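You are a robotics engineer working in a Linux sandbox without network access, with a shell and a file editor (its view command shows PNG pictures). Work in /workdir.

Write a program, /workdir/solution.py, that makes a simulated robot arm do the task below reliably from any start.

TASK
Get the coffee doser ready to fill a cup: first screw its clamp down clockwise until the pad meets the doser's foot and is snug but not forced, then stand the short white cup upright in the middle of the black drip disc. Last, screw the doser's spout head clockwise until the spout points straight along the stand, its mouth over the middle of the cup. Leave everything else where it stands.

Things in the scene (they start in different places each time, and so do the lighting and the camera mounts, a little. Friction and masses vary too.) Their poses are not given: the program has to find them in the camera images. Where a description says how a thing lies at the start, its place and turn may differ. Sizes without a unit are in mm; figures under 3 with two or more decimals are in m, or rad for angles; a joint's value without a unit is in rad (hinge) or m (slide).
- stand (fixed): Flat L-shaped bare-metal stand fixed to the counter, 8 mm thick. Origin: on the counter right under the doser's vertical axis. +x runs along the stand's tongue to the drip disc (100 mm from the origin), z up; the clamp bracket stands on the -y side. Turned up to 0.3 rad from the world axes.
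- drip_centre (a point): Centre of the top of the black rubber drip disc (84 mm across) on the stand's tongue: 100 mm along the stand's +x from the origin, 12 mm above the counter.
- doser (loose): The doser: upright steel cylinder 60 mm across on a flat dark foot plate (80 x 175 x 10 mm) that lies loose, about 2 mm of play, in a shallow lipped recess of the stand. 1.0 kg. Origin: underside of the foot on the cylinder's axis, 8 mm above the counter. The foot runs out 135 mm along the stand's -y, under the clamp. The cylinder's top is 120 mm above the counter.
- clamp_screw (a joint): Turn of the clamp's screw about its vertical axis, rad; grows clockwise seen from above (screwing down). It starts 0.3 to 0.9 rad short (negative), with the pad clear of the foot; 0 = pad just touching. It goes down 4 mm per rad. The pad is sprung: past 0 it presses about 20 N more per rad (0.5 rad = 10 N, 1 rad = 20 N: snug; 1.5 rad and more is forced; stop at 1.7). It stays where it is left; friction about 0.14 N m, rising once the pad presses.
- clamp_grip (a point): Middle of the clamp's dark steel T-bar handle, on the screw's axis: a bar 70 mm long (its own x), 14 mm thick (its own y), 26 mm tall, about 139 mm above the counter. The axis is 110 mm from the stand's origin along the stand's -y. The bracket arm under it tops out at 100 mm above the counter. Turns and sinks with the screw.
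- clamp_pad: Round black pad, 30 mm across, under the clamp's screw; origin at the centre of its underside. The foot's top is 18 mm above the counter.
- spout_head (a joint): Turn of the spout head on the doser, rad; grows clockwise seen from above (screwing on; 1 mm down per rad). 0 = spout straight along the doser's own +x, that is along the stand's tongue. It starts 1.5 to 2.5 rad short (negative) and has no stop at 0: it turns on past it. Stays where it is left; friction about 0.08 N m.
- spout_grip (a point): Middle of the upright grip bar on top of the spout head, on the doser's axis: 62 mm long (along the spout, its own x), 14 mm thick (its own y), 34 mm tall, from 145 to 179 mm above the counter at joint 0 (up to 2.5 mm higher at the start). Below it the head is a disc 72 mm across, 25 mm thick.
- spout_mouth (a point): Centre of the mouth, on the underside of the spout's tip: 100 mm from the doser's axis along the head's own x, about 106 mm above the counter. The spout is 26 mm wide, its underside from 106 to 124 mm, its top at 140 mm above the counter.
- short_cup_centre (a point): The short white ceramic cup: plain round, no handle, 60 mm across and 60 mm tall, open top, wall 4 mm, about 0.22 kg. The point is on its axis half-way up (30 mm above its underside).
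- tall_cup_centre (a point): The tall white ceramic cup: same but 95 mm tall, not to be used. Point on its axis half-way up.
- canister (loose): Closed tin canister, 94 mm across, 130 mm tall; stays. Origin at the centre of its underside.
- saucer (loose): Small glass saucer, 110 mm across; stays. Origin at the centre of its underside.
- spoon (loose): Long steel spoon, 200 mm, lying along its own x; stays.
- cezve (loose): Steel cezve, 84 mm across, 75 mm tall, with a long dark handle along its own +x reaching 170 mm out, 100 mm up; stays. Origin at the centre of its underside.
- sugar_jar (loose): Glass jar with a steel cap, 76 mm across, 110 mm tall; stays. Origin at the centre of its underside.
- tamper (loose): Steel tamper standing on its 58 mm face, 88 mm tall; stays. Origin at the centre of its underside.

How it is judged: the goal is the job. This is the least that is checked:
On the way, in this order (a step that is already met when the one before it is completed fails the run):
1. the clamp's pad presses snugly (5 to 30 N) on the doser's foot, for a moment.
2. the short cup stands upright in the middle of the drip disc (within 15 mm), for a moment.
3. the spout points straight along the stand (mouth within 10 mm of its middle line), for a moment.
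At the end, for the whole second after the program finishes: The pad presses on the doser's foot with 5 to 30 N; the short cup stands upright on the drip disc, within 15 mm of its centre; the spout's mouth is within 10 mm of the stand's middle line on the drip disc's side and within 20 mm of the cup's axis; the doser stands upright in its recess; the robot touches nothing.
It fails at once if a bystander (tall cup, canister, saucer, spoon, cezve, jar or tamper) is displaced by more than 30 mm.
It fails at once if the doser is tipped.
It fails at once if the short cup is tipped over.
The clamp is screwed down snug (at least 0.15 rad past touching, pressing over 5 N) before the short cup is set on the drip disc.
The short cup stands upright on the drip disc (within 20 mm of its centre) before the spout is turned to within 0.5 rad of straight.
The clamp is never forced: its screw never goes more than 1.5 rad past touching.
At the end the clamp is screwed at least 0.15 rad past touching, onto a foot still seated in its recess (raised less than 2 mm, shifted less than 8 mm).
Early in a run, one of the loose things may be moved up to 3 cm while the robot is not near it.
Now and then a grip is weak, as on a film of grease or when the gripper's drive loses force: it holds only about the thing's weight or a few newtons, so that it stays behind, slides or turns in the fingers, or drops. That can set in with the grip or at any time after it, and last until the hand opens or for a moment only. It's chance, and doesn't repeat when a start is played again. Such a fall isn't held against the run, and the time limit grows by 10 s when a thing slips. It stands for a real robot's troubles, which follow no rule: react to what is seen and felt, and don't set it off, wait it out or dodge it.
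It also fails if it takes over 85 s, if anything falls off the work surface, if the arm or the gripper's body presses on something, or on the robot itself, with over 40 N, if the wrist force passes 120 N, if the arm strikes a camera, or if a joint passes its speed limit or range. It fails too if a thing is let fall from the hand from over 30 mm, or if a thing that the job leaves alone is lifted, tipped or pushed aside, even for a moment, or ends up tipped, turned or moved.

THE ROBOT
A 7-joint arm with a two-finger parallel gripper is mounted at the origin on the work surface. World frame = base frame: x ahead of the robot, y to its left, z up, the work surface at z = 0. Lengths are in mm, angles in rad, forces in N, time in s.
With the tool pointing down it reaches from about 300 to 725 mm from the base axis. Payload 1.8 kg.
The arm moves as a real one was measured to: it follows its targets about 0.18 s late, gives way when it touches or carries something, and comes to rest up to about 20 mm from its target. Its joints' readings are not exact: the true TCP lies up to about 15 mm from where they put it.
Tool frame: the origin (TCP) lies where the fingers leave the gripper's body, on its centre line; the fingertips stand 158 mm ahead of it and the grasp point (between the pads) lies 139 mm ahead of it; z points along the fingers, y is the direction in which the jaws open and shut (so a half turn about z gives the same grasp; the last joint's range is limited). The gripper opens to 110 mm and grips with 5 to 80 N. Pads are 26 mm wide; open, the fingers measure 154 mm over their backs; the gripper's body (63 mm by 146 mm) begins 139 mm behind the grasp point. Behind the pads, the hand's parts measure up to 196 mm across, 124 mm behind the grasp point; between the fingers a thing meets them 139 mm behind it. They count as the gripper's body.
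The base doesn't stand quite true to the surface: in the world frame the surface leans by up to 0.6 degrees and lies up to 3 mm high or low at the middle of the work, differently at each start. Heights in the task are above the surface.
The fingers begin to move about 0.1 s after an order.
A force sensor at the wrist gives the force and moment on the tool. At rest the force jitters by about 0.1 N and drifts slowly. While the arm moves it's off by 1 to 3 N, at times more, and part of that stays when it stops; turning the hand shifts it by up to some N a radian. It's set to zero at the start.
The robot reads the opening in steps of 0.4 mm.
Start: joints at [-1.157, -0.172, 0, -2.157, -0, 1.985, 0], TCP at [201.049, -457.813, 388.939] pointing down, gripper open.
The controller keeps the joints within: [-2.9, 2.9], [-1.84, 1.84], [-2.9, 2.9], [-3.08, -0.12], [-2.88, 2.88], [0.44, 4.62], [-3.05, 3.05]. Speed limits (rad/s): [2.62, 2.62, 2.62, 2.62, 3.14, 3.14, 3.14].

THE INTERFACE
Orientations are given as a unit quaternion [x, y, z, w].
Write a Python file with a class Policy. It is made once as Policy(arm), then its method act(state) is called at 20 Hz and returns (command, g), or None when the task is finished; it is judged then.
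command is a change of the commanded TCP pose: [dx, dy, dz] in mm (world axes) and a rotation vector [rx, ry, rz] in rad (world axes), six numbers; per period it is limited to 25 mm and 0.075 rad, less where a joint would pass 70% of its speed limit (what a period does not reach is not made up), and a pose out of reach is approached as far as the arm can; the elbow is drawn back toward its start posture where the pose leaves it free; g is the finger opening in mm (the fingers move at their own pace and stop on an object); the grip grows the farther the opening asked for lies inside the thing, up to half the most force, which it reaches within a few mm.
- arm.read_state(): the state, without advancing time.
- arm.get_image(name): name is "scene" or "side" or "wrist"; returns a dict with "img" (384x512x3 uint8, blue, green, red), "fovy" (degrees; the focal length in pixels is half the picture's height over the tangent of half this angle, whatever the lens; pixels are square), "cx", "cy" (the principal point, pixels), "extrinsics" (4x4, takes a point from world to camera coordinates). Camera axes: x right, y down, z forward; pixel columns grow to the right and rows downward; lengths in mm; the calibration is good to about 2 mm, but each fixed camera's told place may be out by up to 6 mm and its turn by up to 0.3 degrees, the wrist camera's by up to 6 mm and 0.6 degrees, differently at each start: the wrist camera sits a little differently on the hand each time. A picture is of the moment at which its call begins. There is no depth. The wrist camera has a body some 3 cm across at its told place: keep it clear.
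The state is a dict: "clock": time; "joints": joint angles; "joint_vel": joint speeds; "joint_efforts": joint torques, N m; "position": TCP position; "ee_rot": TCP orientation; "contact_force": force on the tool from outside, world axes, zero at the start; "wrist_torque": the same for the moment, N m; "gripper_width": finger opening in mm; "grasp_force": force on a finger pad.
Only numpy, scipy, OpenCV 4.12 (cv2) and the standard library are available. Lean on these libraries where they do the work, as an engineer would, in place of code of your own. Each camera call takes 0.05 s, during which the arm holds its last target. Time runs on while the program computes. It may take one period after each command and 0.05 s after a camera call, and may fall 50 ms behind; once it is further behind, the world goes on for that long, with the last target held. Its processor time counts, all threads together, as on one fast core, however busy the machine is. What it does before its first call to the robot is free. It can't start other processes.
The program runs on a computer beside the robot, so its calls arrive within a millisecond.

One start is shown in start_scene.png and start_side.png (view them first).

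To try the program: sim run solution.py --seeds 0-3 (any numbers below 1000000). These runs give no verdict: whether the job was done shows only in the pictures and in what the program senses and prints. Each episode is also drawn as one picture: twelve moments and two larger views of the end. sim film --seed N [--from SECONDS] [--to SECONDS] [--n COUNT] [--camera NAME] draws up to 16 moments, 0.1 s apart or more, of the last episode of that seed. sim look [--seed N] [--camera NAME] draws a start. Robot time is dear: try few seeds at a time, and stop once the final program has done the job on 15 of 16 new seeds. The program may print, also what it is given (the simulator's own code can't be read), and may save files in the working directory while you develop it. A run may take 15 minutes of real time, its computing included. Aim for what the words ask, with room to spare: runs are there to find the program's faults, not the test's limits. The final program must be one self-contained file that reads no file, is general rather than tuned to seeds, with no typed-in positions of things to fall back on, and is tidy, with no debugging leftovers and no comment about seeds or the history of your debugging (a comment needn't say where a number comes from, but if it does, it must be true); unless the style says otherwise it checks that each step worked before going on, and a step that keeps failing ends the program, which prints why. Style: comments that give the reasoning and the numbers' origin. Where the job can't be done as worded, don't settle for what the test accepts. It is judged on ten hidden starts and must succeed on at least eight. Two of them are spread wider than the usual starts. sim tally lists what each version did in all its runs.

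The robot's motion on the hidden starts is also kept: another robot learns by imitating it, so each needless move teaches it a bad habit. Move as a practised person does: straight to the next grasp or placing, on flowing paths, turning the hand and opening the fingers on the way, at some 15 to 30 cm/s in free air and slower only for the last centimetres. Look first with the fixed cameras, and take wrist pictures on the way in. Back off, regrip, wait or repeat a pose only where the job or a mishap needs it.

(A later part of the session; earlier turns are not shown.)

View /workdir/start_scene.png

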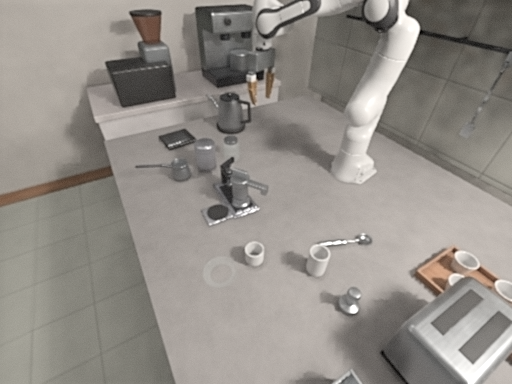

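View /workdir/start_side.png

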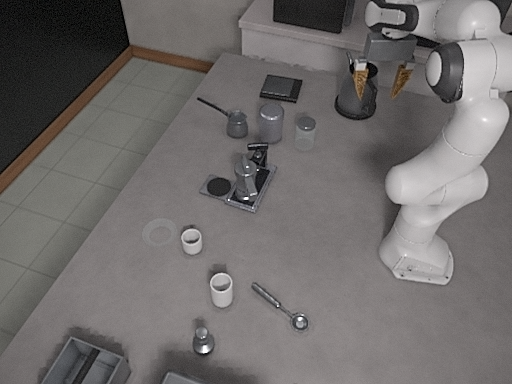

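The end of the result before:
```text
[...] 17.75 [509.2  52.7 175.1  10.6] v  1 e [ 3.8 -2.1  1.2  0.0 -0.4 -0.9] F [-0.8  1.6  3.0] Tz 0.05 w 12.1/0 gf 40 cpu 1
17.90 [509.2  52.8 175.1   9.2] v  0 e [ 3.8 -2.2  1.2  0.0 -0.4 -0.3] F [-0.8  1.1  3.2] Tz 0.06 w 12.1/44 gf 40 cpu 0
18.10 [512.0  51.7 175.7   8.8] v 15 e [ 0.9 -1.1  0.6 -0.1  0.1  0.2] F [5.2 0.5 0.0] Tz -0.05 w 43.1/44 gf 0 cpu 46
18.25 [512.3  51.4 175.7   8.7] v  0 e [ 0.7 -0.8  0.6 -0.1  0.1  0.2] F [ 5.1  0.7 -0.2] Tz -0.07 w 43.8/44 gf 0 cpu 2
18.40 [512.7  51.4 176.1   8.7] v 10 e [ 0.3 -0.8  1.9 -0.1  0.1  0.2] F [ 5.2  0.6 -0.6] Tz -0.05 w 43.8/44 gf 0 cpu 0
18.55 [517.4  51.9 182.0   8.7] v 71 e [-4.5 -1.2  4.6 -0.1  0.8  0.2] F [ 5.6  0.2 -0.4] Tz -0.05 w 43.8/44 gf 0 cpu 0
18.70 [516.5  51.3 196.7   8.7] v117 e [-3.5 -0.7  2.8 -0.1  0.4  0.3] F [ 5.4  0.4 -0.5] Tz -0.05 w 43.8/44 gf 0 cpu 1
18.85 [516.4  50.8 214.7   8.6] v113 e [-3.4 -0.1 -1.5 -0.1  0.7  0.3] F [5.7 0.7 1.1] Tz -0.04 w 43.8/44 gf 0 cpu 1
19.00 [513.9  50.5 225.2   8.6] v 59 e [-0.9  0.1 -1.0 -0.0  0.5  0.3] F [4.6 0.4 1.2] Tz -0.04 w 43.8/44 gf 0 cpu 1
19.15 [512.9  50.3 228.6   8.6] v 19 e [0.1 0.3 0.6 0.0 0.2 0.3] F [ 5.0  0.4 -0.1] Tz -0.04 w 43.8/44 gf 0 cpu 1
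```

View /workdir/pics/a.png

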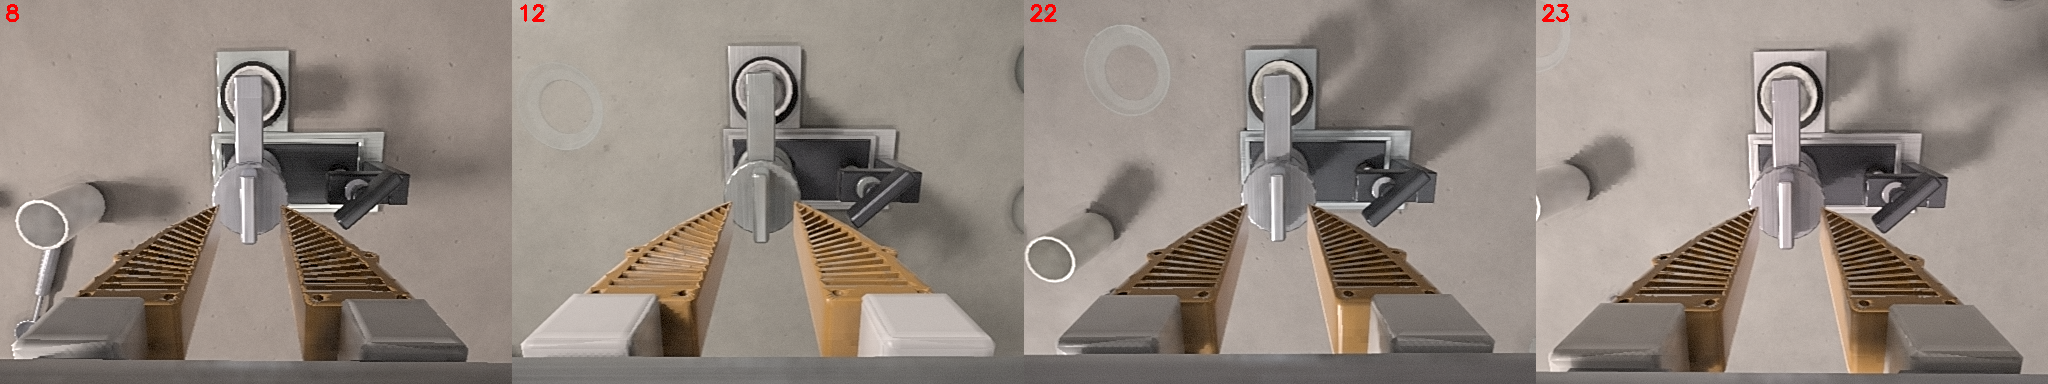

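```bash
cd /workdir; cat head.py vis.py mot.py | grep -v 'DBG' > solution.py; cat -n solution.py | sed -n 1,420p
```

```bash
cd /workdir; cat head.py vis.py mot.py | grep -v 'DBG' | cat -n | sed -n '420,$p'
```

```text
     1	"""Get the coffee doser ready: tighten its clamp, stand the short cup on the drip disc,
     2	and turn the spout over the cup.
     3	
     4	The fixed cameras give rough places. Wrist pictures taken on the way in give exact ones,
     5	in the frame of the arm's own readings, so that the joints' errors cancel. The hand always
     6	points down; a pose is (x, y, z, yaw) of the grasp point, yaw being the heading of the
     7	tool's x axis, with the jaws across it. Lengths are in mm, angles in rad, times in s.
     8	"""
     9	import itertools
    10	
    11	import cv2
    12	import numpy as np
    13	from scipy import ndimage, optimize
    14	from scipy.spatial.transform import Rotation
    15	
    16	cv2.setNumThreads(1)  # all threads count against the clock, so more gain nothing
    17	
    18	# ---- Sizes (mm, rad), from the task unless marked "seen" (read off wrist pictures) ----
    19	DISC = np.array([100.0, 0.0, 12.0])     # centre of the drip disc's top, stand frame
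    20	DISC_R = 42.0
    21	CLAMP = np.array([0.0, -110.0, 0.0])    # foot of the clamp screw's axis, stand frame
    22	CUP_R, CUP_WALL, CUP_H, TALL_H = 30.0, 4.0, 60.0, 95.0
    23	BAR_THICK = 14.0                        # T-bar and spout grip alike
    24	TIP_AHEAD, GRASP_AHEAD = 158.0, 139.0   # fingertips and grasp point, from the TCP
    25	TIP_BELOW = TIP_AHEAD - GRASP_AHEAD
    26	PAD_HALF = 13.0
    27	
    28	# The stand's state is one vector: origin, yaw, a small lean, and how far the T-bar and
    29	# the spout stand anticlockwise of the stand's +x (that is, minus their joint values).
    30	YAW, LEAN, BAR, SPOUT = 3, slice(4, 6), 6, 7
    31	PITCH = {BAR: 4.0, SPOUT: 1.0}          # mm of rise per rad anticlockwise
    32	
    33	
    34	def turn_z(angle):
    35	    c, s = np.cos(angle), np.sin(angle)
    36	    return np.array([[c, -s, 0.0], [s, c, 0.0], [0.0, 0.0, 1.0]])
    37	
    38	
    39	def on_stand(stand, points):
    40	    """Stand frame to world frame."""
    41	    lean = cv2.Rodrigues(np.append(stand[LEAN], 0.0))[0]
    42	    return points @ (lean @ turn_z(stand[YAW])).T + stand[:3]
    43	
    44	
    45	# ======================================== Vision ========================================
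    46	
    47	def orange(img):
    48	    """How orange each pixel is: high on the fingers, near 0 on all the grey things."""
    49	    blue, _, red = cv2.split(img.astype(np.float32))
    50	    return (red - blue) / (red + blue + 20)
    51	
    52	
    53	class View:
    54	    """A picture with its camera. Brightness is kept as a logarithm, so that contrasts
    55	    are ratios and do not depend on the lighting. `shift` corrects the camera's place."""
    56	
    57	    def __init__(self, shot, shift=(0, 0, 0), wrist=False):
    58	        img = shot["img"]
    59	        grey = cv2.cvtColor(img, cv2.COLOR_BGR2GRAY).astype(np.float32)
    60	        self.log = cv2.GaussianBlur(np.log(grey + 8), (0, 0), 0.6)
    61	        f = img.shape[0] / 2 / np.tan(np.radians(shot["fovy"]) / 2)
    62	        lens = np.array([[f, 0, shot["cx"]], [0, f, shot["cy"]], [0, 0, 1]])
    63	        pose = np.linalg.inv(shot["extrinsics"])
    64	        self.eye = pose[:3, 3] + shift
    65	        self.matrix = lens @ pose[:3, :3].T
    66	        self.blind = np.ones(grey.shape, np.uint8)
    67	        self.blind[4:-4, 4:-4] = 0
    68	        if wrist:
    69	            # The fingers hide the picture from their tips down, the hand below row 290 (seen).
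    70	            fingers = orange(img[180:]) > np.median(orange(img[:180:6, ::6])) + 0.09
    71	            fingers = cv2.morphologyEx(fingers.view(np.uint8), cv2.MORPH_OPEN, np.ones((3, 3), np.uint8))
    72	            self.blind[180:] |= cv2.dilate(fingers, np.ones((9, 9), np.uint8))
    73	            self.blind[290:] = 1
    74	
    75	    def project(self, points):
    76	        q = (points - self.eye) @ self.matrix.T
    77	        return q[..., :2] / q[..., 2:]
    78	
    79	    def sample(self, uv):
    80	        return ndimage.map_coordinates(self.log, [uv[..., 1], uv[..., 0]], order=1, mode="nearest")
    81	
    82	    def sees(self, uv, blind=None):
    83	        blind = self.blind if blind is None else blind
    84	        u, v = np.moveaxis(np.rint(uv).astype(int), -1, 0)
    85	        return blind[v.clip(0, blind.shape[0] - 1), u.clip(0, blind.shape[1] - 1)] == 0
    86	
    87	    def across(self, points, normals):
    88	        """Pixels of level edge points, and the unit direction across each edge there."""
    89	        uv = self.project(points)
    90	        along = self.project(points + normals @ turn_z(np.pi / 2).T) - uv
    91	        along /= np.linalg.norm(along, axis=-1, keepdims=True)
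    92	        return uv, np.stack([-along[..., 1], along[..., 0]], -1)
    93	
    94	    def agreement(self, points, normals, signs):
    95	        """Per point, -1..1: is there an edge here? A sign of +1 asks for brighter outside,
    96	        -1 for darker, 0 for either. It saturates, so one glint cannot outvote an outline."""
    97	        uv, out = self.across(points, normals)
    98	        step = self.sample(uv + 1.2 * out) - self.sample(uv - 1.2 * out)
    99	        return np.tanh(np.where(signs, signs * step, abs(step)) / 0.2) * self.sees(uv)
   100	
   101	    def nearest_edges(self, points, normals, signs, reach):
   102	        """For each point the best edge within `reach` pixels: pixel, direction, weight."""
   103	        uv, out = self.across(points, normals)
   104	        steps = np.arange(-reach - 1, reach + 1.1, 0.5)
   105	        profile = self.sample(uv[:, None] + steps[:, None] * out[:, None])
   106	        slope, steps = profile[:, 4:] - profile[:, :-4], steps[2:-2]
   107	        slope = np.where(signs[:, None], signs[:, None] * slope, abs(slope))
   108	        best = (slope * np.exp(-0.5 * (steps / reach) ** 2)).argmax(1).clip(1, len(steps) - 2)
   109	        a, b, c = (slope[np.arange(len(uv)), best + k] for k in (-1, 0, 1))
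   110	        fine = (0.25 * (c - a) / np.maximum(2 * b - a - c, 1e-3)).clip(-0.5, 0.5)
   111	        return uv + (steps[best] + fine)[:, None] * out, out, np.clip(b / 0.25 - 0.15, 0, 1)
   112	
   113	
   114	class Grid:
   115	    """A level patch of the world, for searching round things in rectified pictures."""
   116	
   117	    def __init__(self, centre, half, cell):
   118	        self.cell = cell
   119	        ticks = np.arange(-half, half + cell / 2, cell)
   120	        self.xy = np.dstack(np.meshgrid(centre[0] + ticks, centre[1] + ticks))
   121	
   122	    def picture(self, view, z):
   123	        corner = np.append(self.xy[0, 0], z) - view.eye
   124	        warp = view.matrix @ np.column_stack([[self.cell, 0, 0], [0, self.cell, 0], corner])
   125	        return cv2.warpPerspective(view.log, warp, self.xy.shape[:2], borderMode=cv2.BORDER_REPLICATE,
   126	                                   flags=cv2.INTER_LINEAR | cv2.WARP_INVERSE_MAP)
   127	
   128	    def ring(self, picture, inner, outer):
   129	        """Mean of the picture over a ring round every cell."""
   130	        n = int(outer / self.cell) + 1
   131	        r = np.hypot(*np.mgrid[-n:n + 1, -n:n + 1]) * self.cell
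   132	        k = np.clip((r - inner) / self.cell + 0.5, 0, 1) * np.clip((outer - r) / self.cell + 0.5, 0, 1)
   133	        return cv2.filter2D(picture, -1, (k / k.sum()).astype(np.float32))
   134	
   135	    def disc_score(self, view, z):
   136	        """An evenly dark circle of the drip disc's size with brighter metal round it."""
   137	        p = self.picture(view, z)
   138	        inside = self.ring(p, -9, DISC_R - 4)
   139	        spread = np.sqrt(np.maximum(self.ring(p * p, -9, DISC_R - 4) - inside ** 2, 0))
   140	        return self.ring(p, DISC_R + 2, DISC_R + 8) - inside - 0.5 * spread
   141	
   142	    def rim_score(self, view, z):
   143	        """A thin bright circle of a cup's size. Local contrast is saturated first, so a
   144	        complete faint rim beats a few bright glints."""
   145	        p = self.picture(view, z)
   146	        p = np.tanh((p - cv2.GaussianBlur(p, (0, 0), 5 / self.cell)) / 0.08)
   147	        mid = CUP_R - CUP_WALL / 2
   148	        return (self.ring(p, mid - 2, mid + 2)
   149	                - 0.5 * (self.ring(p, mid - 8, mid - 4) + self.ring(p, mid + 4, mid + 8)))
   150	
   151	    def distance(self, point):
   152	        return np.linalg.norm(self.xy - point[:2], axis=-1)
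   153	
   154	    def peak(self, score, allowed=True):
   155	        score = np.where(allowed, score, -np.inf)
   156	        at = np.unravel_index(score.argmax(), score.shape)
   157	        return self.xy[at].copy(), score[at]
   158	
   159	
   160	def circle(radius, x=0.0, y=0.0, n=40):
   161	    """Points and outward normals of a level circle."""
   162	    a = np.linspace(0, 2 * np.pi, n, endpoint=False)
   163	    normals = np.column_stack([np.cos(a), np.sin(a), 0 * a])
   164	    return radius * normals + [x, y, 0], normals
   165	
   166	
   167	def box(x0, x1, y0, y1):
   168	    """Points about 5 mm apart and outward normals of a level rectangle."""
   169	    corners = np.array([[x0, y0, 0], [x1, y0, 0], [x1, y1, 0], [x0, y1, 0]], float)
   170	    points, normals = [], []
   171	    for a, b in zip(corners, np.roll(corners, -1, 0)):
   172	        length = np.linalg.norm(b - a)
   173	        points.append(np.linspace(a, b, int(length / 5) + 2)[1:-1])
   174	        normals.append(np.tile(turn_z(-np.pi / 2) @ (b - a) / length, (len(points[-1]), 1)))
   175	    return np.vstack(points), np.vstack(normals)
   176	
   177	
   178	class Part:
   179	    """An upright prism of the stand. `sign` as in View.agreement; None for a part that
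   180	    only hides others. A part with a `joint` turns about the vertical through `axis`."""
   181	
   182	    def __init__(self, outline, bottom, top, sign=None, joint=None, axis=(0, 0, 0)):
   183	        self.points, self.normals = outline
   184	        self.bottom, self.top, self.sign = bottom, top, sign
   185	        self.joint, self.axis = joint, np.array(axis, float)
   186	
   187	    def solid(self, stand):
   188	        """Bottom and top outline in the stand's frame."""
   189	        angle = stand[self.joint] if self.joint else 0.0
   190	        points = self.points @ turn_z(angle).T + self.axis + [0, 0, PITCH.get(self.joint, 0) * angle]
   191	        return points + [0, 0, self.bottom], points + [0, 0, self.top]
   192	
   193	
   194	SPOUT_GRIP = Part(box(-31, 31, -7, 7), 145, 179, joint=SPOUT)
   195	T_BAR = Part(box(-35, 35, -7, 7), 126, 152, joint=BAR, axis=CLAMP)
   196	SPOUT_ARM = Part(box(30, 113, -13, 13), 124, 140, joint=SPOUT)
   197	PARTS = [  # from the top down, so that each may hide those after it
   198	    SPOUT_GRIP,
   199	    T_BAR,
   200	    Part(circle(35.5), 120, 145, 0, SPOUT),             # head, less its rounded edge
   201	    SPOUT_ARM,
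   202	    Part(box(-17, 17, -168, -88), 80, 100),             # bracket arm (seen)
   203	    Part(box(-17, 17, -168, -146), 8, 100),             # bracket post (seen)
   204	    Part(circle(33), 18, 120),                          # cylinder with its collar (seen)
   205	    Part(box(-41.3, 41.3, -136.3, 41.3), 14, 14, 1),    # foot and the dark gap round it (seen)
   206	    Part(circle(DISC_R, *DISC[:2], n=60), 8, 12, 1),    # drip disc
   207	    Part(box(-55, 55, -170, 55), 0, 8, 0),              # plate (seen)
   208	    Part(box(50, 155, -45, 45), 0, 8, 0),               # tongue (seen)
   209	]
   210	
   211	
   212	def hide(blind, view, points):
   213	    hull = cv2.convexHull(view.project(points).clip(-2000, 2000).astype(np.int32))
   214	    cv2.fillConvexPoly(blind, hull, 1)
   215	    cv2.polylines(blind, [hull], True, 1, 5)
   216	
   217	
   218	def stand_edges(stand, view, cup=None):
   219	    """The stand's edges that `view` can see: points in the stand's frame, normals in the
   220	    world's, and signs. `cup` is the foot of a cup that may be in the way."""
   221	    blind = view.blind.copy()
   222	    if cup is not None:
   223	        hide(blind, view, np.vstack([circle(CUP_R + 2)[0] + cup + [0, 0, z] for z in (0, CUP_H)]))
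   224	    edges = []
   225	    for part in PARTS:
   226	        bottom, top = part.solid(stand)
   227	        solid = on_stand(stand, np.vstack([bottom, top]))
   228	        if part.sign is not None:
   229	            normals = part.normals @ turn_z(stand[YAW] + (stand[part.joint] if part.joint else 0)).T
   230	            # Steel shows its top edge all round. A dark part shows only its silhouette,
   231	            # which on the camera's side is its bottom edge.
   232	            facing = ((view.eye - solid[:len(top)]) * normals).sum(1, keepdims=True) > 0
   233	            points = np.where(facing & (part.sign != 0), bottom, top)
   234	            keep = view.sees(view.project(on_stand(stand, points)), blind)
   235	            edges.append((points[keep], normals[keep], np.full(keep.sum(), part.sign)))
   236	        hide(blind, view, solid)
   237	    return [np.concatenate(column) for column in zip(*edges)]
   238	
   239	
   240	def fit_edges(view, points_at, normals, signs, state, prior, slack, reach):
   241	    """Pull a model onto the picture's edges; `slack` is how far each entry of the state
   242	    may be expected to stray from `prior`. Returns the state and the share of edge points
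   243	    that ended within a pixel and a half of an edge. The steps are small, so the model is
   244	    linearised once and the robust solver works on that."""
   245	    target, out, weight = view.nearest_edges(points_at(state), normals, signs, reach)
   246	    if reach > 4:
   247	        weight = weight * (signs != 0)  # edges of unknown sign mislead over a long reach
   248	
   249	    def miss(step):
   250	        return ((view.project(points_at(state + step * slack)) - target) * out).sum(1)
   251	
   252	    start = miss(np.zeros(len(state)))
   253	    slope = np.column_stack([(miss(0.05 * e) - start) / 0.05 for e in np.eye(len(state))])
   254	    # Neighbouring edge points err together, so each counts as good to 2 pixels only.
   255	    a, b = slope * weight[:, None] / 2, start * weight / 2
   256	    step, soft = np.zeros(len(state)), 0.15 * reach
   257	    for _ in range(6):
   258	        w = 1 / (1 + ((a @ step + b) / soft) ** 2)
   259	        step = np.linalg.solve(a.T @ (a * w[:, None]) + np.eye(len(state)),
   260	                               (prior - state) / slack - a.T @ (b * w))
   261	    return state + step * slack, np.mean((abs(start + slope @ step) < 1.5) & (weight > 0.1))
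   262	
   263	
   264	def lever_angle(view, stand, joint, low, high):
   265	    """The angle of the T-bar or the spout within [low, high]; None if too little shows.
   266	    Their edges are rounded, so where a line appears depends on the light, but every such
   267	    line runs along the part. A strip is laid over the part's top: at the right angle the
   268	    steps across it add up along its length instead of cancelling."""
   269	    strips = {BAR: [(T_BAR, -31, 31, 12)],
   270	              SPOUT: [(SPOUT_GRIP, -27, 27, 11), (SPOUT_ARM, 42, 106, 16)]}[joint]
   271	
   272	    def sharpness(angles):
   273	        total = shown = 0
   274	        for part, x0, x1, half in strips:
   275	            flat = np.dstack(np.meshgrid(np.arange(x0, x1 + 1, 3.0), np.arange(-half, half + 0.1, 0.8)))
   276	            points = np.einsum("aij,yxj->ayxi", [turn_z(a)[:, :2] for a in angles], flat)
   277	            points[..., 2] = part.top - 1 + PITCH[joint] * angles[:, None, None]
   278	            uv = view.project(on_stand(stand, points + part.axis))
   279	            light, clear = view.sample(uv), view.sees(uv)
   280	            clear = clear[:, 2:] & clear[:, :-2]
   281	            steps = np.tanh((light[:, 2:] - light[:, :-2]) / 0.25) * clear
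   282	            total += (steps.sum(2) ** 2).sum(1)
   283	            shown += clear.mean((1, 2)) / len(strips)
   284	        return total, shown
   285	
   286	    angles = np.arange(low, high + 0.01, 0.04)
   287	    coarse = sharpness(angles)[0]
   288	    angles = angles[coarse.argmax()] + np.linspace(-0.04, 0.04, 11)
   289	    fine, shown = sharpness(angles)
   290	    best = ndimage.gaussian_filter1d(fine, 1).argmax()
   291	    return angles[best] if fine[best] > 500 else None
   292	
   293	
   294	def fit_stand(view, stand, known, cup=None):
   295	    """Refine the stand's pose on a wrist picture; None if the picture does not bear it out.
   296	    Once it is `known`, only the joints' errors move it, by a few mm from pose to pose, and
   297	    a part view is enough."""
   298	    pose, angles = stand[:6], stand[6:]
   299	    prior = np.append(pose[:4], [0, 0])  # base, joints and mount each lean well under a degree
   300	    slack = np.array([4, 4, 1.5, 0.008, 0.006, 0.006] if known else [15, 15, 10, 0.08, 0.012, 0.012])
   301	    for reach in (6, 3, 2) if known else (9, 5, 3, 2):
   302	        points, normals, signs = stand_edges(np.append(pose, angles), view, cup)
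   303	        if len(points) < (50 if known else 150):
   304	            return None
   305	        pose, share = fit_edges(view, lambda p: on_stand(p, points), normals, signs,
   306	                                pose, prior, slack, reach)
   307	    return np.append(pose, angles) if share > 0.55 else None
   308	
   309	
   310	RIM, RIM_NORMALS = np.hstack([circle(CUP_R), circle(CUP_R - CUP_WALL)])
   311	RIM_SIGNS = np.repeat([-1, 1], len(RIM) // 2)  # the rim is brighter than both its sides
   312	
   313	
   314	def fit_cup(view, around, radius, height, other):
   315	    """The foot of a cup within `radius` of `around`, from its rim in a wrist picture; None
   316	    if there is no rim at about that height (its apparent size gives the height). `other`
   317	    is the foot of the other cup, which must not be taken for it."""
   318	    grid = Grid(around, radius + CUP_R + 12, 1.5)
   319	    allowed = (grid.distance(around) <= radius) & (grid.distance(other) > 50)
   320	    xy, _ = grid.peak(grid.rim_score(view, around[2] + height), allowed)
   321	    cup = prior = np.append(xy, around[2])
   322	    for reach in (4, 3, 2):
   323	        keep = view.sees(view.project(RIM + cup + [0, 0, height]))
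   324	        if keep.mean() < 0.4:
   325	            return None
   326	        rim = RIM[keep] + [0, 0, height]
   327	        cup, share = fit_edges(view, lambda foot: rim + foot, RIM_NORMALS[keep], RIM_SIGNS[keep],
   328	                               cup, prior, np.array([10, 10, 6]), reach)
   329	    return cup if share > 0.6 and abs(cup[2] - around[2]) < 15 else None
   330	
   331	
   332	def cup_in_hand(view, cup, forward):
   333	    """The foot of the gripped cup, expected at `cup`. Between the pads it can only slide
   334	    down or along `forward`. The hand shades the rim, so edges of either sign count, and
   335	    the cup counts as having slid down only if that explains the picture clearly better."""
   336	    ring, normals = circle(1.0)
   337	    front = normals @ forward > 0.5  # the camera sees the foot on this side only
   338	    points = np.vstack([RIM + [0, 0, CUP_H], CUP_R * ring[front]])
   339	    normals = np.vstack([RIM_NORMALS, normals[front]])
   340	    ahead, drop = (a.ravel() for a in np.meshgrid(np.arange(-12, 12.1), np.arange(-8, 39, 2.0)))
   341	    feet = cup + np.outer(ahead, forward) - np.outer(drop, [0, 0, 1])
   342	    score = view.agreement(feet[:, None] + points, normals, 0).sum(1)
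   343	    still, slid = (np.where(group, score, 0).argmax() for group in (drop <= 4, drop >= 12))
   344	    return feet[slid] if score[slid] > 1.12 * score[still] else cup + ahead[still] * forward
   345	
   346	
   347	def find_stand(views):
   348	    """The stand's rough state from the two fixed cameras; None if there is no drip disc."""
   349	    grid = Grid((500, 0), 400, 4.0)  # all that the arm can reach in front of it
   350	    scores = [grid.disc_score(view, DISC[2]) for view in views]
   351	    # The cameras may disagree by some 15 mm, hence the dilation.
   352	    rough, score = grid.peak(scores[0] + cv2.dilate(scores[1], np.ones((9, 9), np.uint8)))
   353	    if score < 0.5:
   354	        return None
   355	    grid = Grid(rough, 80, 1.5)
   356	    seen = [grid.peak(grid.disc_score(view, DISC[2]), grid.distance(rough) < 25)[0] for view in views]
   357	    disc = np.append(np.mean(seen, 0), DISC[2])
   358	    for view, xy in zip(views, seen):
   359	        view.eye[:2] += disc[:2] - xy  # make the two agree on the disc
   360	
   361	    def support(stand):
   362	        total = 0
   363	        for view in views:
   364	            points, normals, signs = stand_edges(stand, view)
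   365	            total += view.agreement(on_stand(stand, points), normals, signs).sum()
   366	        return total
   367	
   368	    # T-bar and spout start in the middle of their ranges until the wrist camera sees them.
   369	    trials = [np.r_[disc - turn_z(yaw) @ DISC, yaw, 0, 0, 0.6, 2.0] for yaw in np.linspace(-0.6, 0.6, 21)]
   370	    return max(trials, key=support)
   371	
   372	
   373	def find_cups(views):
   374	    """Feet of the short and the tall cup from the two fixed cameras, or None. Rims are
   375	    found in each picture and triangulated. The cameras' errors shift both heights alike,
   376	    so the lower rim is the short cup's."""
   377	    grid, level = Grid((500, 150), 441, 3.0), (CUP_H + TALL_H) / 2
   378	    rays = [[], []]
   379	    for view, found in zip(views, rays):
   380	        scores, free = grid.rim_score(view, level), True
   381	        for _ in range(4):
   382	            xy, score = grid.peak(scores, free)
   383	            free = free & (grid.distance(xy) > 25)
   384	            found.append((score, (np.append(xy, level) - view.eye) / (level - view.eye[2])))
   385	    rims = []
   386	    for (score_a, ray_a), (score_b, ray_b) in itertools.product(*rays):
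   387	        # A ray is at ground + z * ray at height z.
   388	        ground_a, ground_b = (v.eye - v.eye[2] * r for v, r in zip(views, (ray_a, ray_b)))
   389	        apart, closing = ground_a - ground_b, ray_b - ray_a
   390	        z = apart @ closing / (closing @ closing)
   391	        if abs(z - level) < 45 and np.linalg.norm(apart - z * closing) < 22:
   392	            rims.append((min(score_a, score_b), z, (ground_a + ground_b) / 2, (ray_a + ray_b) / 2))
   393	    rims = sorted(rims, key=lambda rim: rim[0])[-2:]
   394	    if len(rims) < 2 or rims[0][0] < 0.35:
   395	        return None
   396	    rims.sort(key=lambda rim: rim[1])
   397	    return [(ground + h * ray) * [1, 1, 0] for (_, _, ground, ray), h in zip(rims, (CUP_H, TALL_H))]
   398	
   399	
   400	def find_clutter(views, centre, known):
   401	    """Places within some 200 mm of `centre` where something else stands, not counting
   402	    those within 70 mm of the `known` points. A thing of some height shows detail in both
   403	    views at every level tried; the bare counter and soft shadows do not."""
   404	    grid = Grid(centre, 210, 3.0)
   405	    busy = np.inf
   406	    for view, z in itertools.product(views, (20, 45, 70)):
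   407	        p = grid.picture(view, z)
   408	        detail = abs(cv2.GaussianBlur(p, (0, 0), 0.8) - cv2.GaussianBlur(p, (0, 0), 3))
   409	        busy = np.minimum(busy, grid.ring(np.tanh(detail / 0.12), -9, 20))
   410	    busy = cv2.GaussianBlur(busy, (0, 0), 4)
   411	    peaks = grid.xy[(busy > 0.26) & (busy == ndimage.maximum_filter(busy, 13))]
   412	    return [xy for xy in peaks if min(np.linalg.norm(xy - p[:2]) for p in known) > 70]
   413	
   414	
   415	def mount_error(shot, state):
   416	    """Where the wrist camera really sits on the hand, less where it is told to (tool
   417	    frame). The fingertips are at known places, so the camera is shifted until they appear
   418	    where they do; whatever is near the fingers is then measured true to them."""
   419	    view, tint = View(shot), cv2.GaussianBlur(orange(shot["img"]), (0, 0), 0.7)
   420	    hand = Rotation.from_quat(state["ee_rot"]).as_matrix()
```

```text
   420	    hand = Rotation.from_quat(state["ee_rot"]).as_matrix()
   421	    half = state["gripper_width"] / 2
   422	    points, seen = [], []
   423	    for side in (-1, 1):
   424	        corner = hand @ [PAD_HALF - 1, side * (half + 0.9), TIP_AHEAD] + state["position"]
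   425	        u, v = np.rint(view.project(corner)).astype(int)
   426	        patch = cv2.resize(tint[v - 20:v + 40, u - 24:u + 24], None, fx=4, fy=4)
   427	        if side > 0:
   428	            patch = patch[:, ::-1]  # now the finger comes in from the left either way
   429	        ground = np.median(patch[:, -12:])
   430	        face = np.median(patch[170:200, 30:50])
   431	        finger = patch > (ground + min(face, ground + 0.25)) / 2
   432	        finger = cv2.morphologyEx(finger.view(np.uint8), cv2.MORPH_OPEN, np.ones((3, 3), np.uint8))
   433	        rows = np.flatnonzero(finger.any(1))
   434	        if len(rows) < 100:
   435	            return np.zeros(3)
   436	        # The tip is a short edge running down from the finger's topmost corner.
   437	        edge = rows[16:88]
   438	        ends = finger.shape[1] - finger[edge, ::-1].argmax(1)
   439	        column = np.polyval(np.polyfit(edge, ends, 1), rows[0]) / 4
   440	        points.append(corner)
   441	        seen.append([u - 0.5 - side * (column - 24), v - 20.5 + rows[0] / 4])
   442	    fit = optimize.least_squares(
   443	        lambda shift: (view.project(np.array(points) - hand @ shift) - seen).ravel(), np.zeros(3))
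   444	    return fit.x if abs(fit.x).max() < 10 else np.zeros(3)  # it is out by 6 mm and 0.6 degrees at most
   445	
   446	# ======================================== Motion ========================================
   447	
   448	PERIOD = 0.05
   449	SPEED, CLIMB, SLOW = 290.0, 250.0, 100.0  # peak mm/s: across, up or down, and near things
   450	SPIN = 1.35                             # peak rad/s; the interface allows 1.5
   451	LAG = 0.26                              # the arm's 0.18 s, plus what friction and our period add
   452	UP = np.array([0.0, 0.0, 1.0, 0.0])
   453	
   454	
   455	def ease(u):
   456	    u = np.clip(u, 0, 1)
   457	    return u * u * (3 - 2 * u)
   458	
   459	
   460	def stroke_shape(done, delta, bow):
   461	    """A stroke is straight, or with a `bow` a quadratic Bezier curve."""
   462	    return done * delta + 2 * done * (1 - done) * bow
   463	
   464	
   465	def stroke_time(delta, speed=SPEED):
   466	    """An eased stroke peaks at 1.5 times its mean rate. Strokes quicker than some 0.85 s
   467	    set the soft arm swinging, so those are held to 0.4 m/s^2."""
   468	    length = np.linalg.norm(delta[:3])
   469	    gentle = np.clip(np.sqrt(6 * length / 400), 0.25, 0.85)
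   470	    return max(1.5 * length / speed, 1.5 * abs(delta[3]) / SPIN, gentle)
   471	
   472	
   473	class Plan:
   474	    """The intended pose over time, as a sum of eased strokes. Overlapping strokes round
   475	    the corners of a path, and a correction is just one more stroke, so nothing jumps."""
   476	
   477	    def __init__(self, pose):
   478	        self.origin, self.goal = pose.copy(), pose.copy()
   479	        self.strokes, self.end = [], 0.0
   480	
   481	    def add(self, start, delta, duration, bow=0.0):
   482	        self.strokes.append((start, duration, delta, bow))
   483	        self.goal = self.goal + delta
   484	        self.end = max(self.end, start + duration)
   485	
   486	    def at(self, t):
   487	        t = np.asarray(t)[..., None]
   488	        return self.origin + sum(stroke_shape(ease((t - start) / duration), delta, bow)
   489	                                 for start, duration, delta, bow in self.strokes)
   490	
   491	
   492	class Servo:
   493	    """Makes the arm follow a plan. Friction and weight leave it up to 20 mm and some
   494	    degrees off, so it is compared with where the plan was one lag ago, and a PID adds to
   495	    the orders. Six-vectors here are a position and a rotation vector."""
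   496	
   497	    GAINS = 0.7, 4.0, 0.08  # P, I (1/s), D (s); tuned on a model fitted to logged moves
   498	    MOST = np.array([35, 35, 35, 0.08, 0.08, 0.25])  # no winding up against an obstacle
   499	
   500	    def __init__(self, state):
   501	        self.sense(state)
   502	        self.aim = self.pose.copy()
   503	        self.history = [(self.now, self.aim)]
   504	        self.error, self.rate, self.extra = np.zeros((3, 6))
   505	        self.free = np.ones(6)  # 0 where a contact holds the hand and feedback must rest
   506	        self.sent = self.tcp()
   507	
   508	    def sense(self, state):
   509	        self.now = state["clock"]
   510	        self.hand = Rotation.from_quat(state["ee_rot"]).as_matrix()
   511	        point = state["position"] + GRASP_AHEAD * self.hand[:, 2]
   512	        yaw = np.arctan2(self.hand[1, 0], self.hand[0, 0])
   513	        # With the hand down, yaw is the arm's bearing less the last joint: that unwraps it.
   514	        about = np.arctan2(point[1], point[0]) - state["joints"][6]
   515	        self.pose = np.append(point, about + (yaw - about + np.pi) % (2 * np.pi) - np.pi)
   516	
   517	    def tcp(self):
   518	        """The TCP pose to order for the present aim."""
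   519	        rotation = Rotation.from_rotvec(self.extra[3:]) * Rotation.from_euler("ZX", [self.aim[3], np.pi])
   520	        return self.aim[:3] + self.extra[:3] - rotation.apply([0, 0, GRASP_AHEAD]), rotation
   521	
   522	    def command(self, wanted):
   523	        times, aims = zip(*self.history)
   524	        dt = np.clip(self.now - times[-1], PERIOD, 3 * PERIOD)
   525	        miss = [np.interp(self.now - LAG, times, column) for column in np.transpose(aims)] - self.pose
   526	        error = np.r_[miss[:3], -self.hand[1, 2], self.hand[0, 2], miss[3]]
   527	        rate = (error - self.error) / dt
   528	        # In increments, so that resting the feedback causes no jump.
   529	        change = np.dot(self.GAINS, [error - self.error, error * dt, rate - self.rate])
   530	        self.extra = np.clip(self.extra + change * self.free, -self.MOST, self.MOST)
   531	        self.error, self.rate = error, rate
   532	
   533	        # After a picture the plan is two periods ahead: catch up within the step limits.
   534	        step = wanted - self.aim
   535	        self.aim = self.aim + step / max(1, np.linalg.norm(step[:3]) / 22, abs(step[3]) / 0.072)
   536	        self.history = self.history[-8:] + [(self.now, self.aim)]
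   537	
   538	        position, rotation = self.tcp()
   539	        move, turn = position - self.sent[0], (rotation * self.sent[1].inv()).as_rotvec()
   540	        move /= max(1, np.linalg.norm(move) / 24.9)
   541	        turn /= max(1, np.linalg.norm(turn) / 0.0749)
   542	        self.sent = self.sent[0] + move, Rotation.from_rotvec(turn) * self.sent[1]
   543	        return np.append(move, turn)
   544	
   545	
   546	def finger_gaps(poses, opening, things):
   547	    """Distance from the fingers to each thing, for each pose. A thing is an upright
   548	    cylinder (x, y, radius, bottom, top)."""
   549	    x, y, z, yaw = (poses[..., i, None] for i in range(4))
   550	    dx, dy = things[:, 0] - x, things[:, 1] - y
   551	    along, across = abs(dx * np.cos(yaw) + dy * np.sin(yaw)), abs(dy * np.cos(yaw) - dx * np.sin(yaw))
   552	    above_tips = things[:, 4] - (z - TIP_BELOW)
   553	    # A finger is 22 mm thick at the pad and 43 mm at its root, where the hand is 63 mm wide.
   554	    thick = np.clip(0.38 * above_tips, 22, 43)
   555	    half = np.where(above_tips > 110, 32, PAD_HALF)
   556	    level = np.hypot(np.maximum(along - half, 0),
   557	                     np.maximum(abs(across - opening / 2 - thick / 2) - thick / 2, 0)) - things[:, 2]
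   558	    return np.where(above_tips > 0, level, np.hypot(np.maximum(level, 0), above_tips))
   559	
   560	
   561	def plan_reach(plan, now, goal, openings, things, ceiling):
   562	    """Add to `plan` a way to `goal`: up as far as needed, across, and down. Of the heights
   563	    and overlaps tried, take the quickest that keeps 18 mm from every thing, or as much
   564	    as the two ends themselves leave, at each of the `openings` the fingers have on the way.
   565	    At the height `ceiling` all things are cleared."""
   566	    def gaps(poses):
   567	        return np.hstack([finger_gaps(poses, opening, things) for opening in openings])
   568	
   569	    start = plan.goal
   570	    room = np.minimum(18, gaps(np.array([start, goal])).min(0) - 1.5)
   571	    across = (goal - start) * (1 - UP)
   572	    across_time = stroke_time(across)
   573	    options = []
   574	    for top in np.unique(np.maximum(np.linspace(min(start[2], goal[2]), ceiling, 3), max(start[2], goal[2]))):
   575	        rise, fall = UP * (top - start[2]), UP * (goal[2] - top)
   576	        rise_time, fall_time = stroke_time(rise, CLIMB), stroke_time(fall, CLIMB)
   577	        for wait, late in itertools.product((0, 0.25, 0.4, 0.55, 0.7, 1), (0.1, 0.3, 0.45, 0.6, 1)):
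   578	            leave = wait * rise_time
   579	            end = leave + across_time + late * fall_time
   580	            options.append((end, [(0, rise, rise_time), (leave, across, across_time),
   581	                                  (max(end - fall_time, 0), fall, fall_time)]))
   582	    best = (-np.inf, None)
   583	    for end, strokes in sorted(options, key=lambda option: option[0]):
   584	        trial = Plan(start)
   585	        for stroke in strokes:
   586	            trial.add(*stroke)
   587	        spare = (gaps(trial.at(np.linspace(0, trial.end, 50))) - room).min()
   588	        if spare > best[0]:
   589	            best = (spare, strokes)
   590	        if spare >= 0:
   591	            break
   592	    for begin, delta, duration in best[1]:
   593	        plan.add(now + begin, delta, duration)
   594	
   595	
   596	def plan_carry(cup, disc, yaws, stand_yaw, things, yaw_before, yaw_after):
   597	    """Choose the grasp's yaw from `yaws`, the yaw at the disc, and the bow of a low path
   598	    between them: short, with little turning, and with room for the fingers and the cup."""
   599	    line = (disc - cup)[:2]
   600	    side = np.array([-line[1], line[0]]) / max(np.linalg.norm(line), 60)
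   601	    bows = np.array([np.r_[out * side + ahead * line, 0, 0]
   602	                     for out in (0, 50, -50, 110, -110, 180, -180, 270, -270)
   603	                     for ahead in ((0, -0.4, 0.4) if out else (0,))])
   604	    # Over the disc the jaws must lie about across the tongue, away from the doser.
   605	    pairs = np.array([(yaw, stand_yaw + np.clip(yaw - stand_yaw, -most, most))
   606	                      for yaw in yaws for most in (0.1, 0.5)])
   607	    starts = np.column_stack([np.tile(cup + [0, 0, CUP_GRASP], (len(pairs), 1)), pairs[:, 0]])
   608	    ends = np.column_stack([np.tile(disc + [0, 0, CUP_GRASP], (len(pairs), 1)), pairs[:, 1]])
   609	    done = np.linspace(0, 1, 14)[:, None]
   610	    paths = (starts[:, None, None] + UP * (CARRY_LIFT - DISC[2])
   611	             + stroke_shape(done, (ends - starts)[:, None, None], bows[:, None]))
   612	
   613	    def crowding(gap):
   614	        return (np.maximum(28 - gap, 0) / 12) ** 2
   615	
   616	    low = things[things[:, 3] < cup[2] + CARRY_LIFT + CUP_H]  # the cup passes under the spout
   617	    flat = paths[0, :, :, :2]
   618	    cup_gap = (np.linalg.norm(flat[..., None, :] - low[:, :2], axis=-1) - low[:, 2]).min(-1) - CUP_R
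   619	    on_way = crowding(np.minimum(finger_gaps(paths, 2 * CUP_R, things).min(-1), cup_gap))
   620	    at_ends = sum(crowding(finger_gaps(p, CUP_OPENING, things).min(-1)) for p in (starts, ends))
   621	    length = np.linalg.norm(np.diff(flat, axis=1), axis=-1).sum(1)
   622	    turning = (0.3 * abs(pairs[:, 0] - yaw_before) + 0.5 * abs(pairs[:, 1] - pairs[:, 0])
   623	               + 0.3 * abs(yaw_after - pairs[:, 1]))
   624	    stretch = np.maximum(np.linalg.norm(flat, axis=-1).max(1) - 725, 0) / 20  # the arm's reach
   625	    cost = (at_ends + turning)[:, None] + length / 200 + stretch + on_way.max(-1) + on_way.mean(-1)
   626	    i, j = np.unravel_index(cost.argmin(), cost.shape)
   627	    return pairs[i, 0], pairs[i, 1], bows[j], length[j]
   628	
   629	
   630	# ========================================= Task =========================================
   631	
   632	SNUG = 0.85           # rad past touching: 17 N, within the 10 to 20 N that the task calls snug
   633	BAR_OPENING, CUP_OPENING = 44.0, 86.0   # 15 and 13 mm to spare on either side
   634	CUP_GRASP = 39.0      # pads above the cup's centre of mass, fingertips 20 mm off the counter
   635	CARRY_LIFT = 33.0     # over the stand's lips, under the spout, and only a short way to drop
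   636	CARRY_SPEED = 220.0   # peak mm/s; the hand must be able to stop if the cup slips
   637	HOVER = 20.0          # height of the fingertips over a thing when the slow stretch begins
   638	TRIES = 4
   639	LEVER = {BAR: T_BAR, SPOUT: SPOUT_GRIP}
   640	NAME = {BAR: "clamp", SPOUT: "spout"}
   641	# How far the fingertips reach down a bar. The T-bar has a hub, thicker than itself, from
   642	# some 16 mm below its top (felt with the fingers); the spout's bar is 34 mm tall.
   643	DEPTH = {BAR: 11.5, SPOUT: 23.0}
   644	START_RANGE = {BAR: (0.0, 1.25), SPOUT: (1.1, 2.9)}  # the task's ranges, with room round them
   645	
   646	
   647	class Failure(Exception):
   648	    """A step that cannot be completed."""
   649	
   650	
   651	class Policy:
   652	    """The job is written as generators; each `yield` is one control period."""
   653	
   654	    def __init__(self, arm):
   655	        self.arm = arm
   656	        self.job = self.run()
   657	        self.servo = self.plan = self.state = None
   658	        self.now, self.width, self.force = 0.0, 0.0, np.zeros(3)
   659	        self.opening = 110.0
   660	        self.let_go_top = -np.inf        # top of the thing last let go of
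   661	        self.mount = np.zeros(3)
   662	        self.stand = self.cup = self.tall = None
   663	        self.clutter = []
   664	        self.seen = set()                # what the wrist camera has measured so far
   665	        self.fixed_disc = None           # the drip disc as the fixed cameras place it
   666	
   667	    def act(self, state):
   668	        if self.servo is None:
   669	            self.servo = Servo(state)
   670	            self.plan = Plan(self.servo.pose)
   671	        self.sense(state)
   672	        try:
   673	            next(self.job)
   674	        except StopIteration:
   675	            return None
   676	        except Failure as why:
   677	            print("Stopping:", why)
   678	            return None
   679	        self.sense(self.arm.read_state())  # pictures and thinking take time
   680	        return self.servo.command(self.plan.at(self.now)), self.opening
   681	
   682	    def run(self):
   683	        self.survey()
   684	        # 0.25 rad either way still presses with 12 to 22 N; 0.05 rad is 5 mm at the mouth.
< truncated lines 266-366 >
...y) < 45 + margin)
   786	
   787	    # ---- Moves ----
   788	
   789	    def until(self, time):
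   790	        while self.now < time:
   791	            yield
   792	
   793	    def steer(self, goal, speed=SPEED):
   794	        """Bend the running plan so that it ends at `goal`."""
   795	        delta = goal - self.plan.goal
   796	        self.plan.add(self.now, delta, stroke_time(delta, speed))
   797	
   798	    def halt(self):
   799	        """Drop the plan. Stopping half-way between the hand and its aim brakes it."""
   800	        self.plan = Plan((self.servo.aim + self.servo.pose) / 2)
   801	
   802	    def set_fingers(self, opening):
   803	        """Order an opening; wait until the fingers are there or have stopped on a thing."""
   804	        self.opening, began, before = opening, self.now, np.inf
   805	        while self.now < began + 1.0 and abs(self.width - opening) > 6:
   806	            if self.now > began + 0.17 and abs(self.width - before) < 1:  # they start 0.1 s late
   807	                break
   808	            before = self.width
   809	            yield
   810	
   811	    def approach(self, grasp, depth, opening, look, what):
   812	        """Bring the open fingers round a thing. `grasp()` is the pose wanted, as now known,
   813	        and `depth` how far the tips then are below the thing's top. `look()` takes a wrist
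   814	        picture, updates that knowledge and says whether it could."""
   815	        above = UP * (depth + HOVER)
   816	        for _ in range(TRIES):
   817	            self.plan = Plan(self.servo.aim)
   818	            ceiling = self.stand[2] + SPOUT_GRIP.top + 25 + TIP_BELOW
   819	            plan_reach(self.plan, self.now, grasp() + above, (self.opening, opening), self.things(), ceiling)
   820	            arrival, sure = self.plan.end, False
   821	            next_look = max(arrival - 1.0, self.now + 0.4)
   822	            while True:
   823	                if self.servo.pose[2] - TIP_BELOW > self.let_go_top:
   824	                    self.opening = opening
   825	                near = np.linalg.norm((self.plan.goal - self.servo.pose)[:2]) < 140
   826	                if self.now >= next_look and (near or self.now > arrival):
   827	                    next_look = self.now + 0.4
   828	                    if look():
   829	                        sure = True
   830	                        self.steer(grasp() + above)
   831	                # Flow on into the slow stretch if the hand will be lined up by then.
   832	                to_go = self.plan.goal - self.plan.at(self.now + 0.2)
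   833	                lined_up = (np.linalg.norm(to_go[:2]) < 4 and abs(to_go[3]) < 0.1
   834	                            and np.linalg.norm(self.servo.error[:2]) < 8)
   835	                if sure and lined_up and self.now > arrival - 0.42:
   836	                    break
   837	                if self.now > arrival + 3:
   838	                    raise Failure(f"the {what} is out of reach" if sure else f"cannot see the {what}")
   839	                yield
   840	            self.opening = opening
   841	            # Turning and braking shift the force reading by up to some 5 N.
   842	            if not (yield from self.descend(grasp, SLOW, limit=9.0, look=look)):
   843	                return
   844	            print(f"A finger met something on the way to the {what}; going in again.")
   845	        raise Failure(f"the fingers cannot get round the {what}")
   846	
   847	    def descend(self, goal, speed, limit, look=None):
   848	        """The slow last stretch to `goal()`, with one more `look` from close by. It ends
   849	        early, and returns True, if the hand is pushed up by over `limit` newtons."""
   850	        self.steer(goal(), speed)
   851	        last_look, before = self.now + 0.3, self.force[2]
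   852	        while self.now < self.plan.end + LAG + 0.4:
   853	            if self.force[2] - before > limit:
   854	                self.plan = Plan(np.r_[self.plan.goal[:2], self.servo.pose[2], self.plan.goal[3]])
   855	                return True
   856	            if look and self.now >= last_look:
   857	                last_look = np.inf
   858	                if look():
   859	                    self.steer(goal())
   860	            miss = self.servo.pose - self.plan.goal
   861	            if self.now > self.plan.end and miss[2] < 3.5 and np.linalg.norm(miss[:2]) < 4:
   862	                break
   863	            yield
   864	        return False
   865	
   866	    # ---- The clamp and the spout ----
   867	
   868	    def lever_pose(self, joint, angle, flip):
   869	        """The hand on the lever's axis, jaws across its bar, for the lever at `angle`."""
   870	        height = LEVER[joint].top + PITCH[joint] * angle - DEPTH[joint] + TIP_BELOW
   871	        return np.append(on_stand(self.stand, LEVER[joint].axis + [0, 0, height]),
   872	                         self.stand[YAW] + angle + flip)
   873	
   874	    def turn_lever(self, joint, target, tolerance):
   875	        """Grip the T-bar or the spout's bar and turn it clockwise to `target`."""
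   876	        # Of the two grasps half a turn apart, the first has the camera over the spout. The
   877	        # other is for when the last joint (bearing less yaw, at most 3.05) would run out.
   878	        x, y = self.lever_pose(joint, 0, 0)[:2]
   879	        last_joint = np.arctan2(y, x) - self.stand[YAW] - np.array([self.stand[joint], target])
   880	        spare = {flip: 3.05 - abs(last_joint - flip).max() for flip in (0.0, -np.pi)}
   881	        flip = 0.0 if spare[0.0] > 0.2 else max(spare, key=spare.get)
   882	
   883	        def grasp():
   884	            return self.lever_pose(joint, self.stand[joint], flip)
   885	
   886	        def look():
   887	            view = self.wrist_view()
   888	            if not self.see_stand(view):
   889	                return False
   890	            if joint == BAR:  # the cup's path has to allow for the spout
   891	                self.see_lever(view, SPOUT, *START_RANGE[SPOUT])
   892	            self.see_lever(view, joint, *START_RANGE[joint])
   893	            return joint in self.seen
   894	
   895	        yield from self.approach(grasp, DEPTH[joint], BAR_OPENING, look, NAME[joint])
   896	        for _ in range(TRIES):
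   897	            # The lever's axis now guides the hand: correcting its place would only push on it.
   898	            self.servo.free[:5] = 0
   899	            yield from self.grip_and_turn(joint, target, flip)
   900	            self.opening = BAR_OPENING
   901	            yield
   902	            if joint == BAR:  # while the fingers open
   903	                yield from self.survey_cups()
   904	            yield from self.set_fingers(BAR_OPENING)
   905	            self.servo.free[:] = 1
   906	            self.let_go_top = self.servo.pose[2] - TIP_BELOW + DEPTH[joint]
   907	            # The result is judged by eye; if the lever does not show, by how far the hand turned.
   908	            view = self.wrist_view()
   909	            self.see_stand(view)
   910	            self.see_lever(view, joint, self.stand[joint] - 0.25, self.stand[joint] + 0.6)
   911	            if abs(self.stand[joint] - target) < tolerance:
   912	                return
   913	            print(f"The {NAME[joint]} is {self.stand[joint] - target:.2f} rad short; gripping it again.")
   914	            self.steer(grasp())
   915	            yield from self.until(self.plan.end + LAG)
   916	        raise Failure(f"the {NAME[joint]} will not turn to its place")
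   917	
   918	    def grip_and_turn(self, joint, target, flip):
   919	        yield from self.set_fingers(0.0)
   920	        if not BAR_THICK - 5 < self.width < BAR_THICK + 10:  # the pads give by some 2 mm
   921	            return
   922	        # Squeezed flat, the bar lies along the pads, so the hand's yaw is the bar's. If the
   923	        # grip goes weak, the bar stays behind and prises the fingers apart.
   924	        flat = self.width
   925	        end_yaw = self.stand[YAW] + target + flip
   926	        turn = end_yaw - self.plan.goal[3]
   927	        self.steer(self.plan.goal + [0, 0, PITCH[joint] * turn, turn])  # sinking with the thread
   928	        while self.now < self.plan.end + LAG + 1.0:
   929	            if self.width > flat + 4:
   930	                self.halt()
   931	                break
   932	            if self.now > self.plan.end and abs(self.servo.pose[3] - end_yaw) < (0.02 if joint == SPOUT else 0.08):
   933	                break
   934	            yield
   935	        behind = max(self.width - flat - 2, 0) / (2 * PAD_HALF)
   936	        self.stand[joint] = self.servo.pose[3] - self.stand[YAW] - flip + behind
   937	
   938	    # ---- The cup ----
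   939	
   940	    def carry_plan(self, yaws):
   941	        return plan_carry(self.cup, self.disc, yaws, self.stand[YAW], self.things(with_cup=False),
   942	                          self.servo.pose[3], self.stand[YAW] + self.stand[SPOUT])
   943	
   944	    def move_cup(self):
   945	        def grasp():
   946	            return np.append(self.cup + [0, 0, CUP_GRASP], yaw)
   947	
   948	        def look():
   949	            view = self.wrist_view()
   950	            tall = fit_cup(view, self.tall, 35, TALL_H, self.cup)
   951	            if tall is not None:
   952	                self.tall = tall
   953	            return self.see_cup(view, 45 if self.now < self.plan.end + LAG else 100)
   954	
   955	        in_fingers = False
   956	        for _ in range(TRIES):
   957	            if in_fingers:
   958	                yaw = self.plan.goal[3]
   959	                yield from self.descend(grasp, SLOW, limit=9.0)
   960	            else:
   961	                yaw = self.carry_plan(self.stand[YAW] + np.linspace(-1.6, 1.6, 17))[0]
   962	                yield
   963	                yield from self.approach(grasp, CUP_H - CUP_GRASP + TIP_BELOW, CUP_OPENING, look, "short cup")
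   964	            yield from self.carry()
   965	            self.servo.free[:] = 0
   966	            yield from self.set_fingers(CUP_OPENING)
   967	            self.servo.free[:] = 1
   968	            self.let_go_top = self.cup[2] + CUP_H
   969	
   970	            view = self.wrist_view()
   971	            if not self.see_cup(view, 45, drops=(0, 12, -12)):
   972	                # The hand may hide or shade the rim: look again from above it.
   973	                self.steer(self.plan.goal + UP * 70)
   974	                yield from self.until(self.plan.end + LAG)
   975	                view = self.wrist_view()
   976	                if not self.see_cup(view, 110, drops=(0, 12, -12)):
   977	                    raise Failure("the short cup is not standing where it was let go")
   978	            self.see_stand(view)
   979	            off = np.linalg.norm((self.cup - self.disc)[:2])
   980	            if off < 9:  # 15 mm are allowed, and the pictures are good to some 3 mm
   981	                return
   982	            print(f"The cup stands {off:.0f} mm from the middle of the disc; gripping it again.")
   983	            in_fingers = np.linalg.norm(self.cup[:2] - self.servo.pose[:2]) < 12
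   984	        raise Failure("the short cup will not stay in the fingers")
   985	
   986	    def carry(self):
   987	        """Grip the cup and set it down on the disc, or on the way there if it slips."""
   988	        self.servo.free[:2] = 0
   989	        closing = self.set_fingers(2 * CUP_R - 15)
   990	        yield next(closing, None)
   991	        _, end_yaw, bow, length = self.carry_plan([self.plan.goal[3]])
   992	        yield from closing
   993	        self.servo.free[:] = 1
   994	        if abs(self.width - 2 * CUP_R) > 7:
   995	            return
   996	
   997	        def in_hand():
   998	            return (self.cup - self.servo.pose[:3]) @ turn_z(self.servo.pose[3])
   999	
  1000	        def expected():
  1001	            return self.servo.pose[:3] + turn_z(self.servo.pose[3]) @ held
  1002	
  1003	        def over_disc(height):
  1004	            return np.append(self.disc + [0, 0, height] - turn_z(end_yaw) @ held, end_yaw)
  1005	
  1006	        held = in_hand() * [1, 0, 1]  # the jaws have centred it between them
  1007	        gripped, counter, high = held[2], self.cup[2], CARRY_LIFT - DISC[2]
  1008	        across = over_disc(high) - self.plan.goal
  1009	        lift_time = stroke_time(UP * across[2])
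  1010	        self.plan.add(self.now, UP * across[2], lift_time)
  1011	        self.plan.add(self.now + lift_time / 2, across * (1 - UP),
  1012	                      stroke_time(np.array([length, 0, 0, across[3]]), CARRY_SPEED), bow)
  1013	        arrival, next_look, slipped = self.plan.end, self.now + lift_time, False
  1014	        # Watch the cup until it is over the disc, where a drop would do no harm.
  1015	        while self.now < arrival - 0.2 or (self.now < arrival + 1
  1016	                                           and np.linalg.norm((self.plan.goal - self.servo.pose)[:2]) > 30):
  1017	            # A failing drive is felt at once; a greasy grip shows only in the pictures.
  1018	            gone, weak = self.width < 2 * CUP_R - 9, self.state["grasp_force"] < 10
  1019	            self.cup = expected()
  1020	            if self.now >= next_look or weak:
  1021	                view, next_look = self.wrist_view(), self.now + 0.25
  1022	                self.cup = cup_in_hand(view, expected(), turn_z(self.servo.pose[3])[:, 0])
  1023	                held = in_hand()
  1024	                if 50 < np.linalg.norm((self.cup - self.disc)[:2]) < 180:
  1025	                    self.see_stand(view)
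  1026	                self.steer(over_disc(high))
  1027	            if gone or weak or held[2] < gripped - 7:
  1028	                if not slipped:
  1029	                    print("The cup is slipping.")
  1030	                slipped = True
  1031	                # On the stand's edge it would stand askew, so from there it is taken on
  1032	                # to the disc, unless it hangs so low that it would be dragged.
  1033	                if gone or self.cup[2] < self.disc[2] + 4 or not self.over_stand(self.servo.aim):
  1034	                    self.halt()
  1035	                    if not gone:
  1036	                        down = self.plan.goal - UP * (self.plan.goal[2] - counter + gripped)
  1037	                        yield from self.descend(lambda: down, SLOW, limit=5.0)
  1038	                        self.cup = expected()
  1039	                    self.cup[2] = counter
  1040	                    return
  1041	            yield
  1042	        # Aim a little into the disc, to be sure of touching; the force stops the hand.
  1043	        yield from self.descend(lambda: over_disc(-1.5), 45.0, limit=5.0)
  1044	        self.cup = np.append(expected()[:2], self.disc[2])
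```

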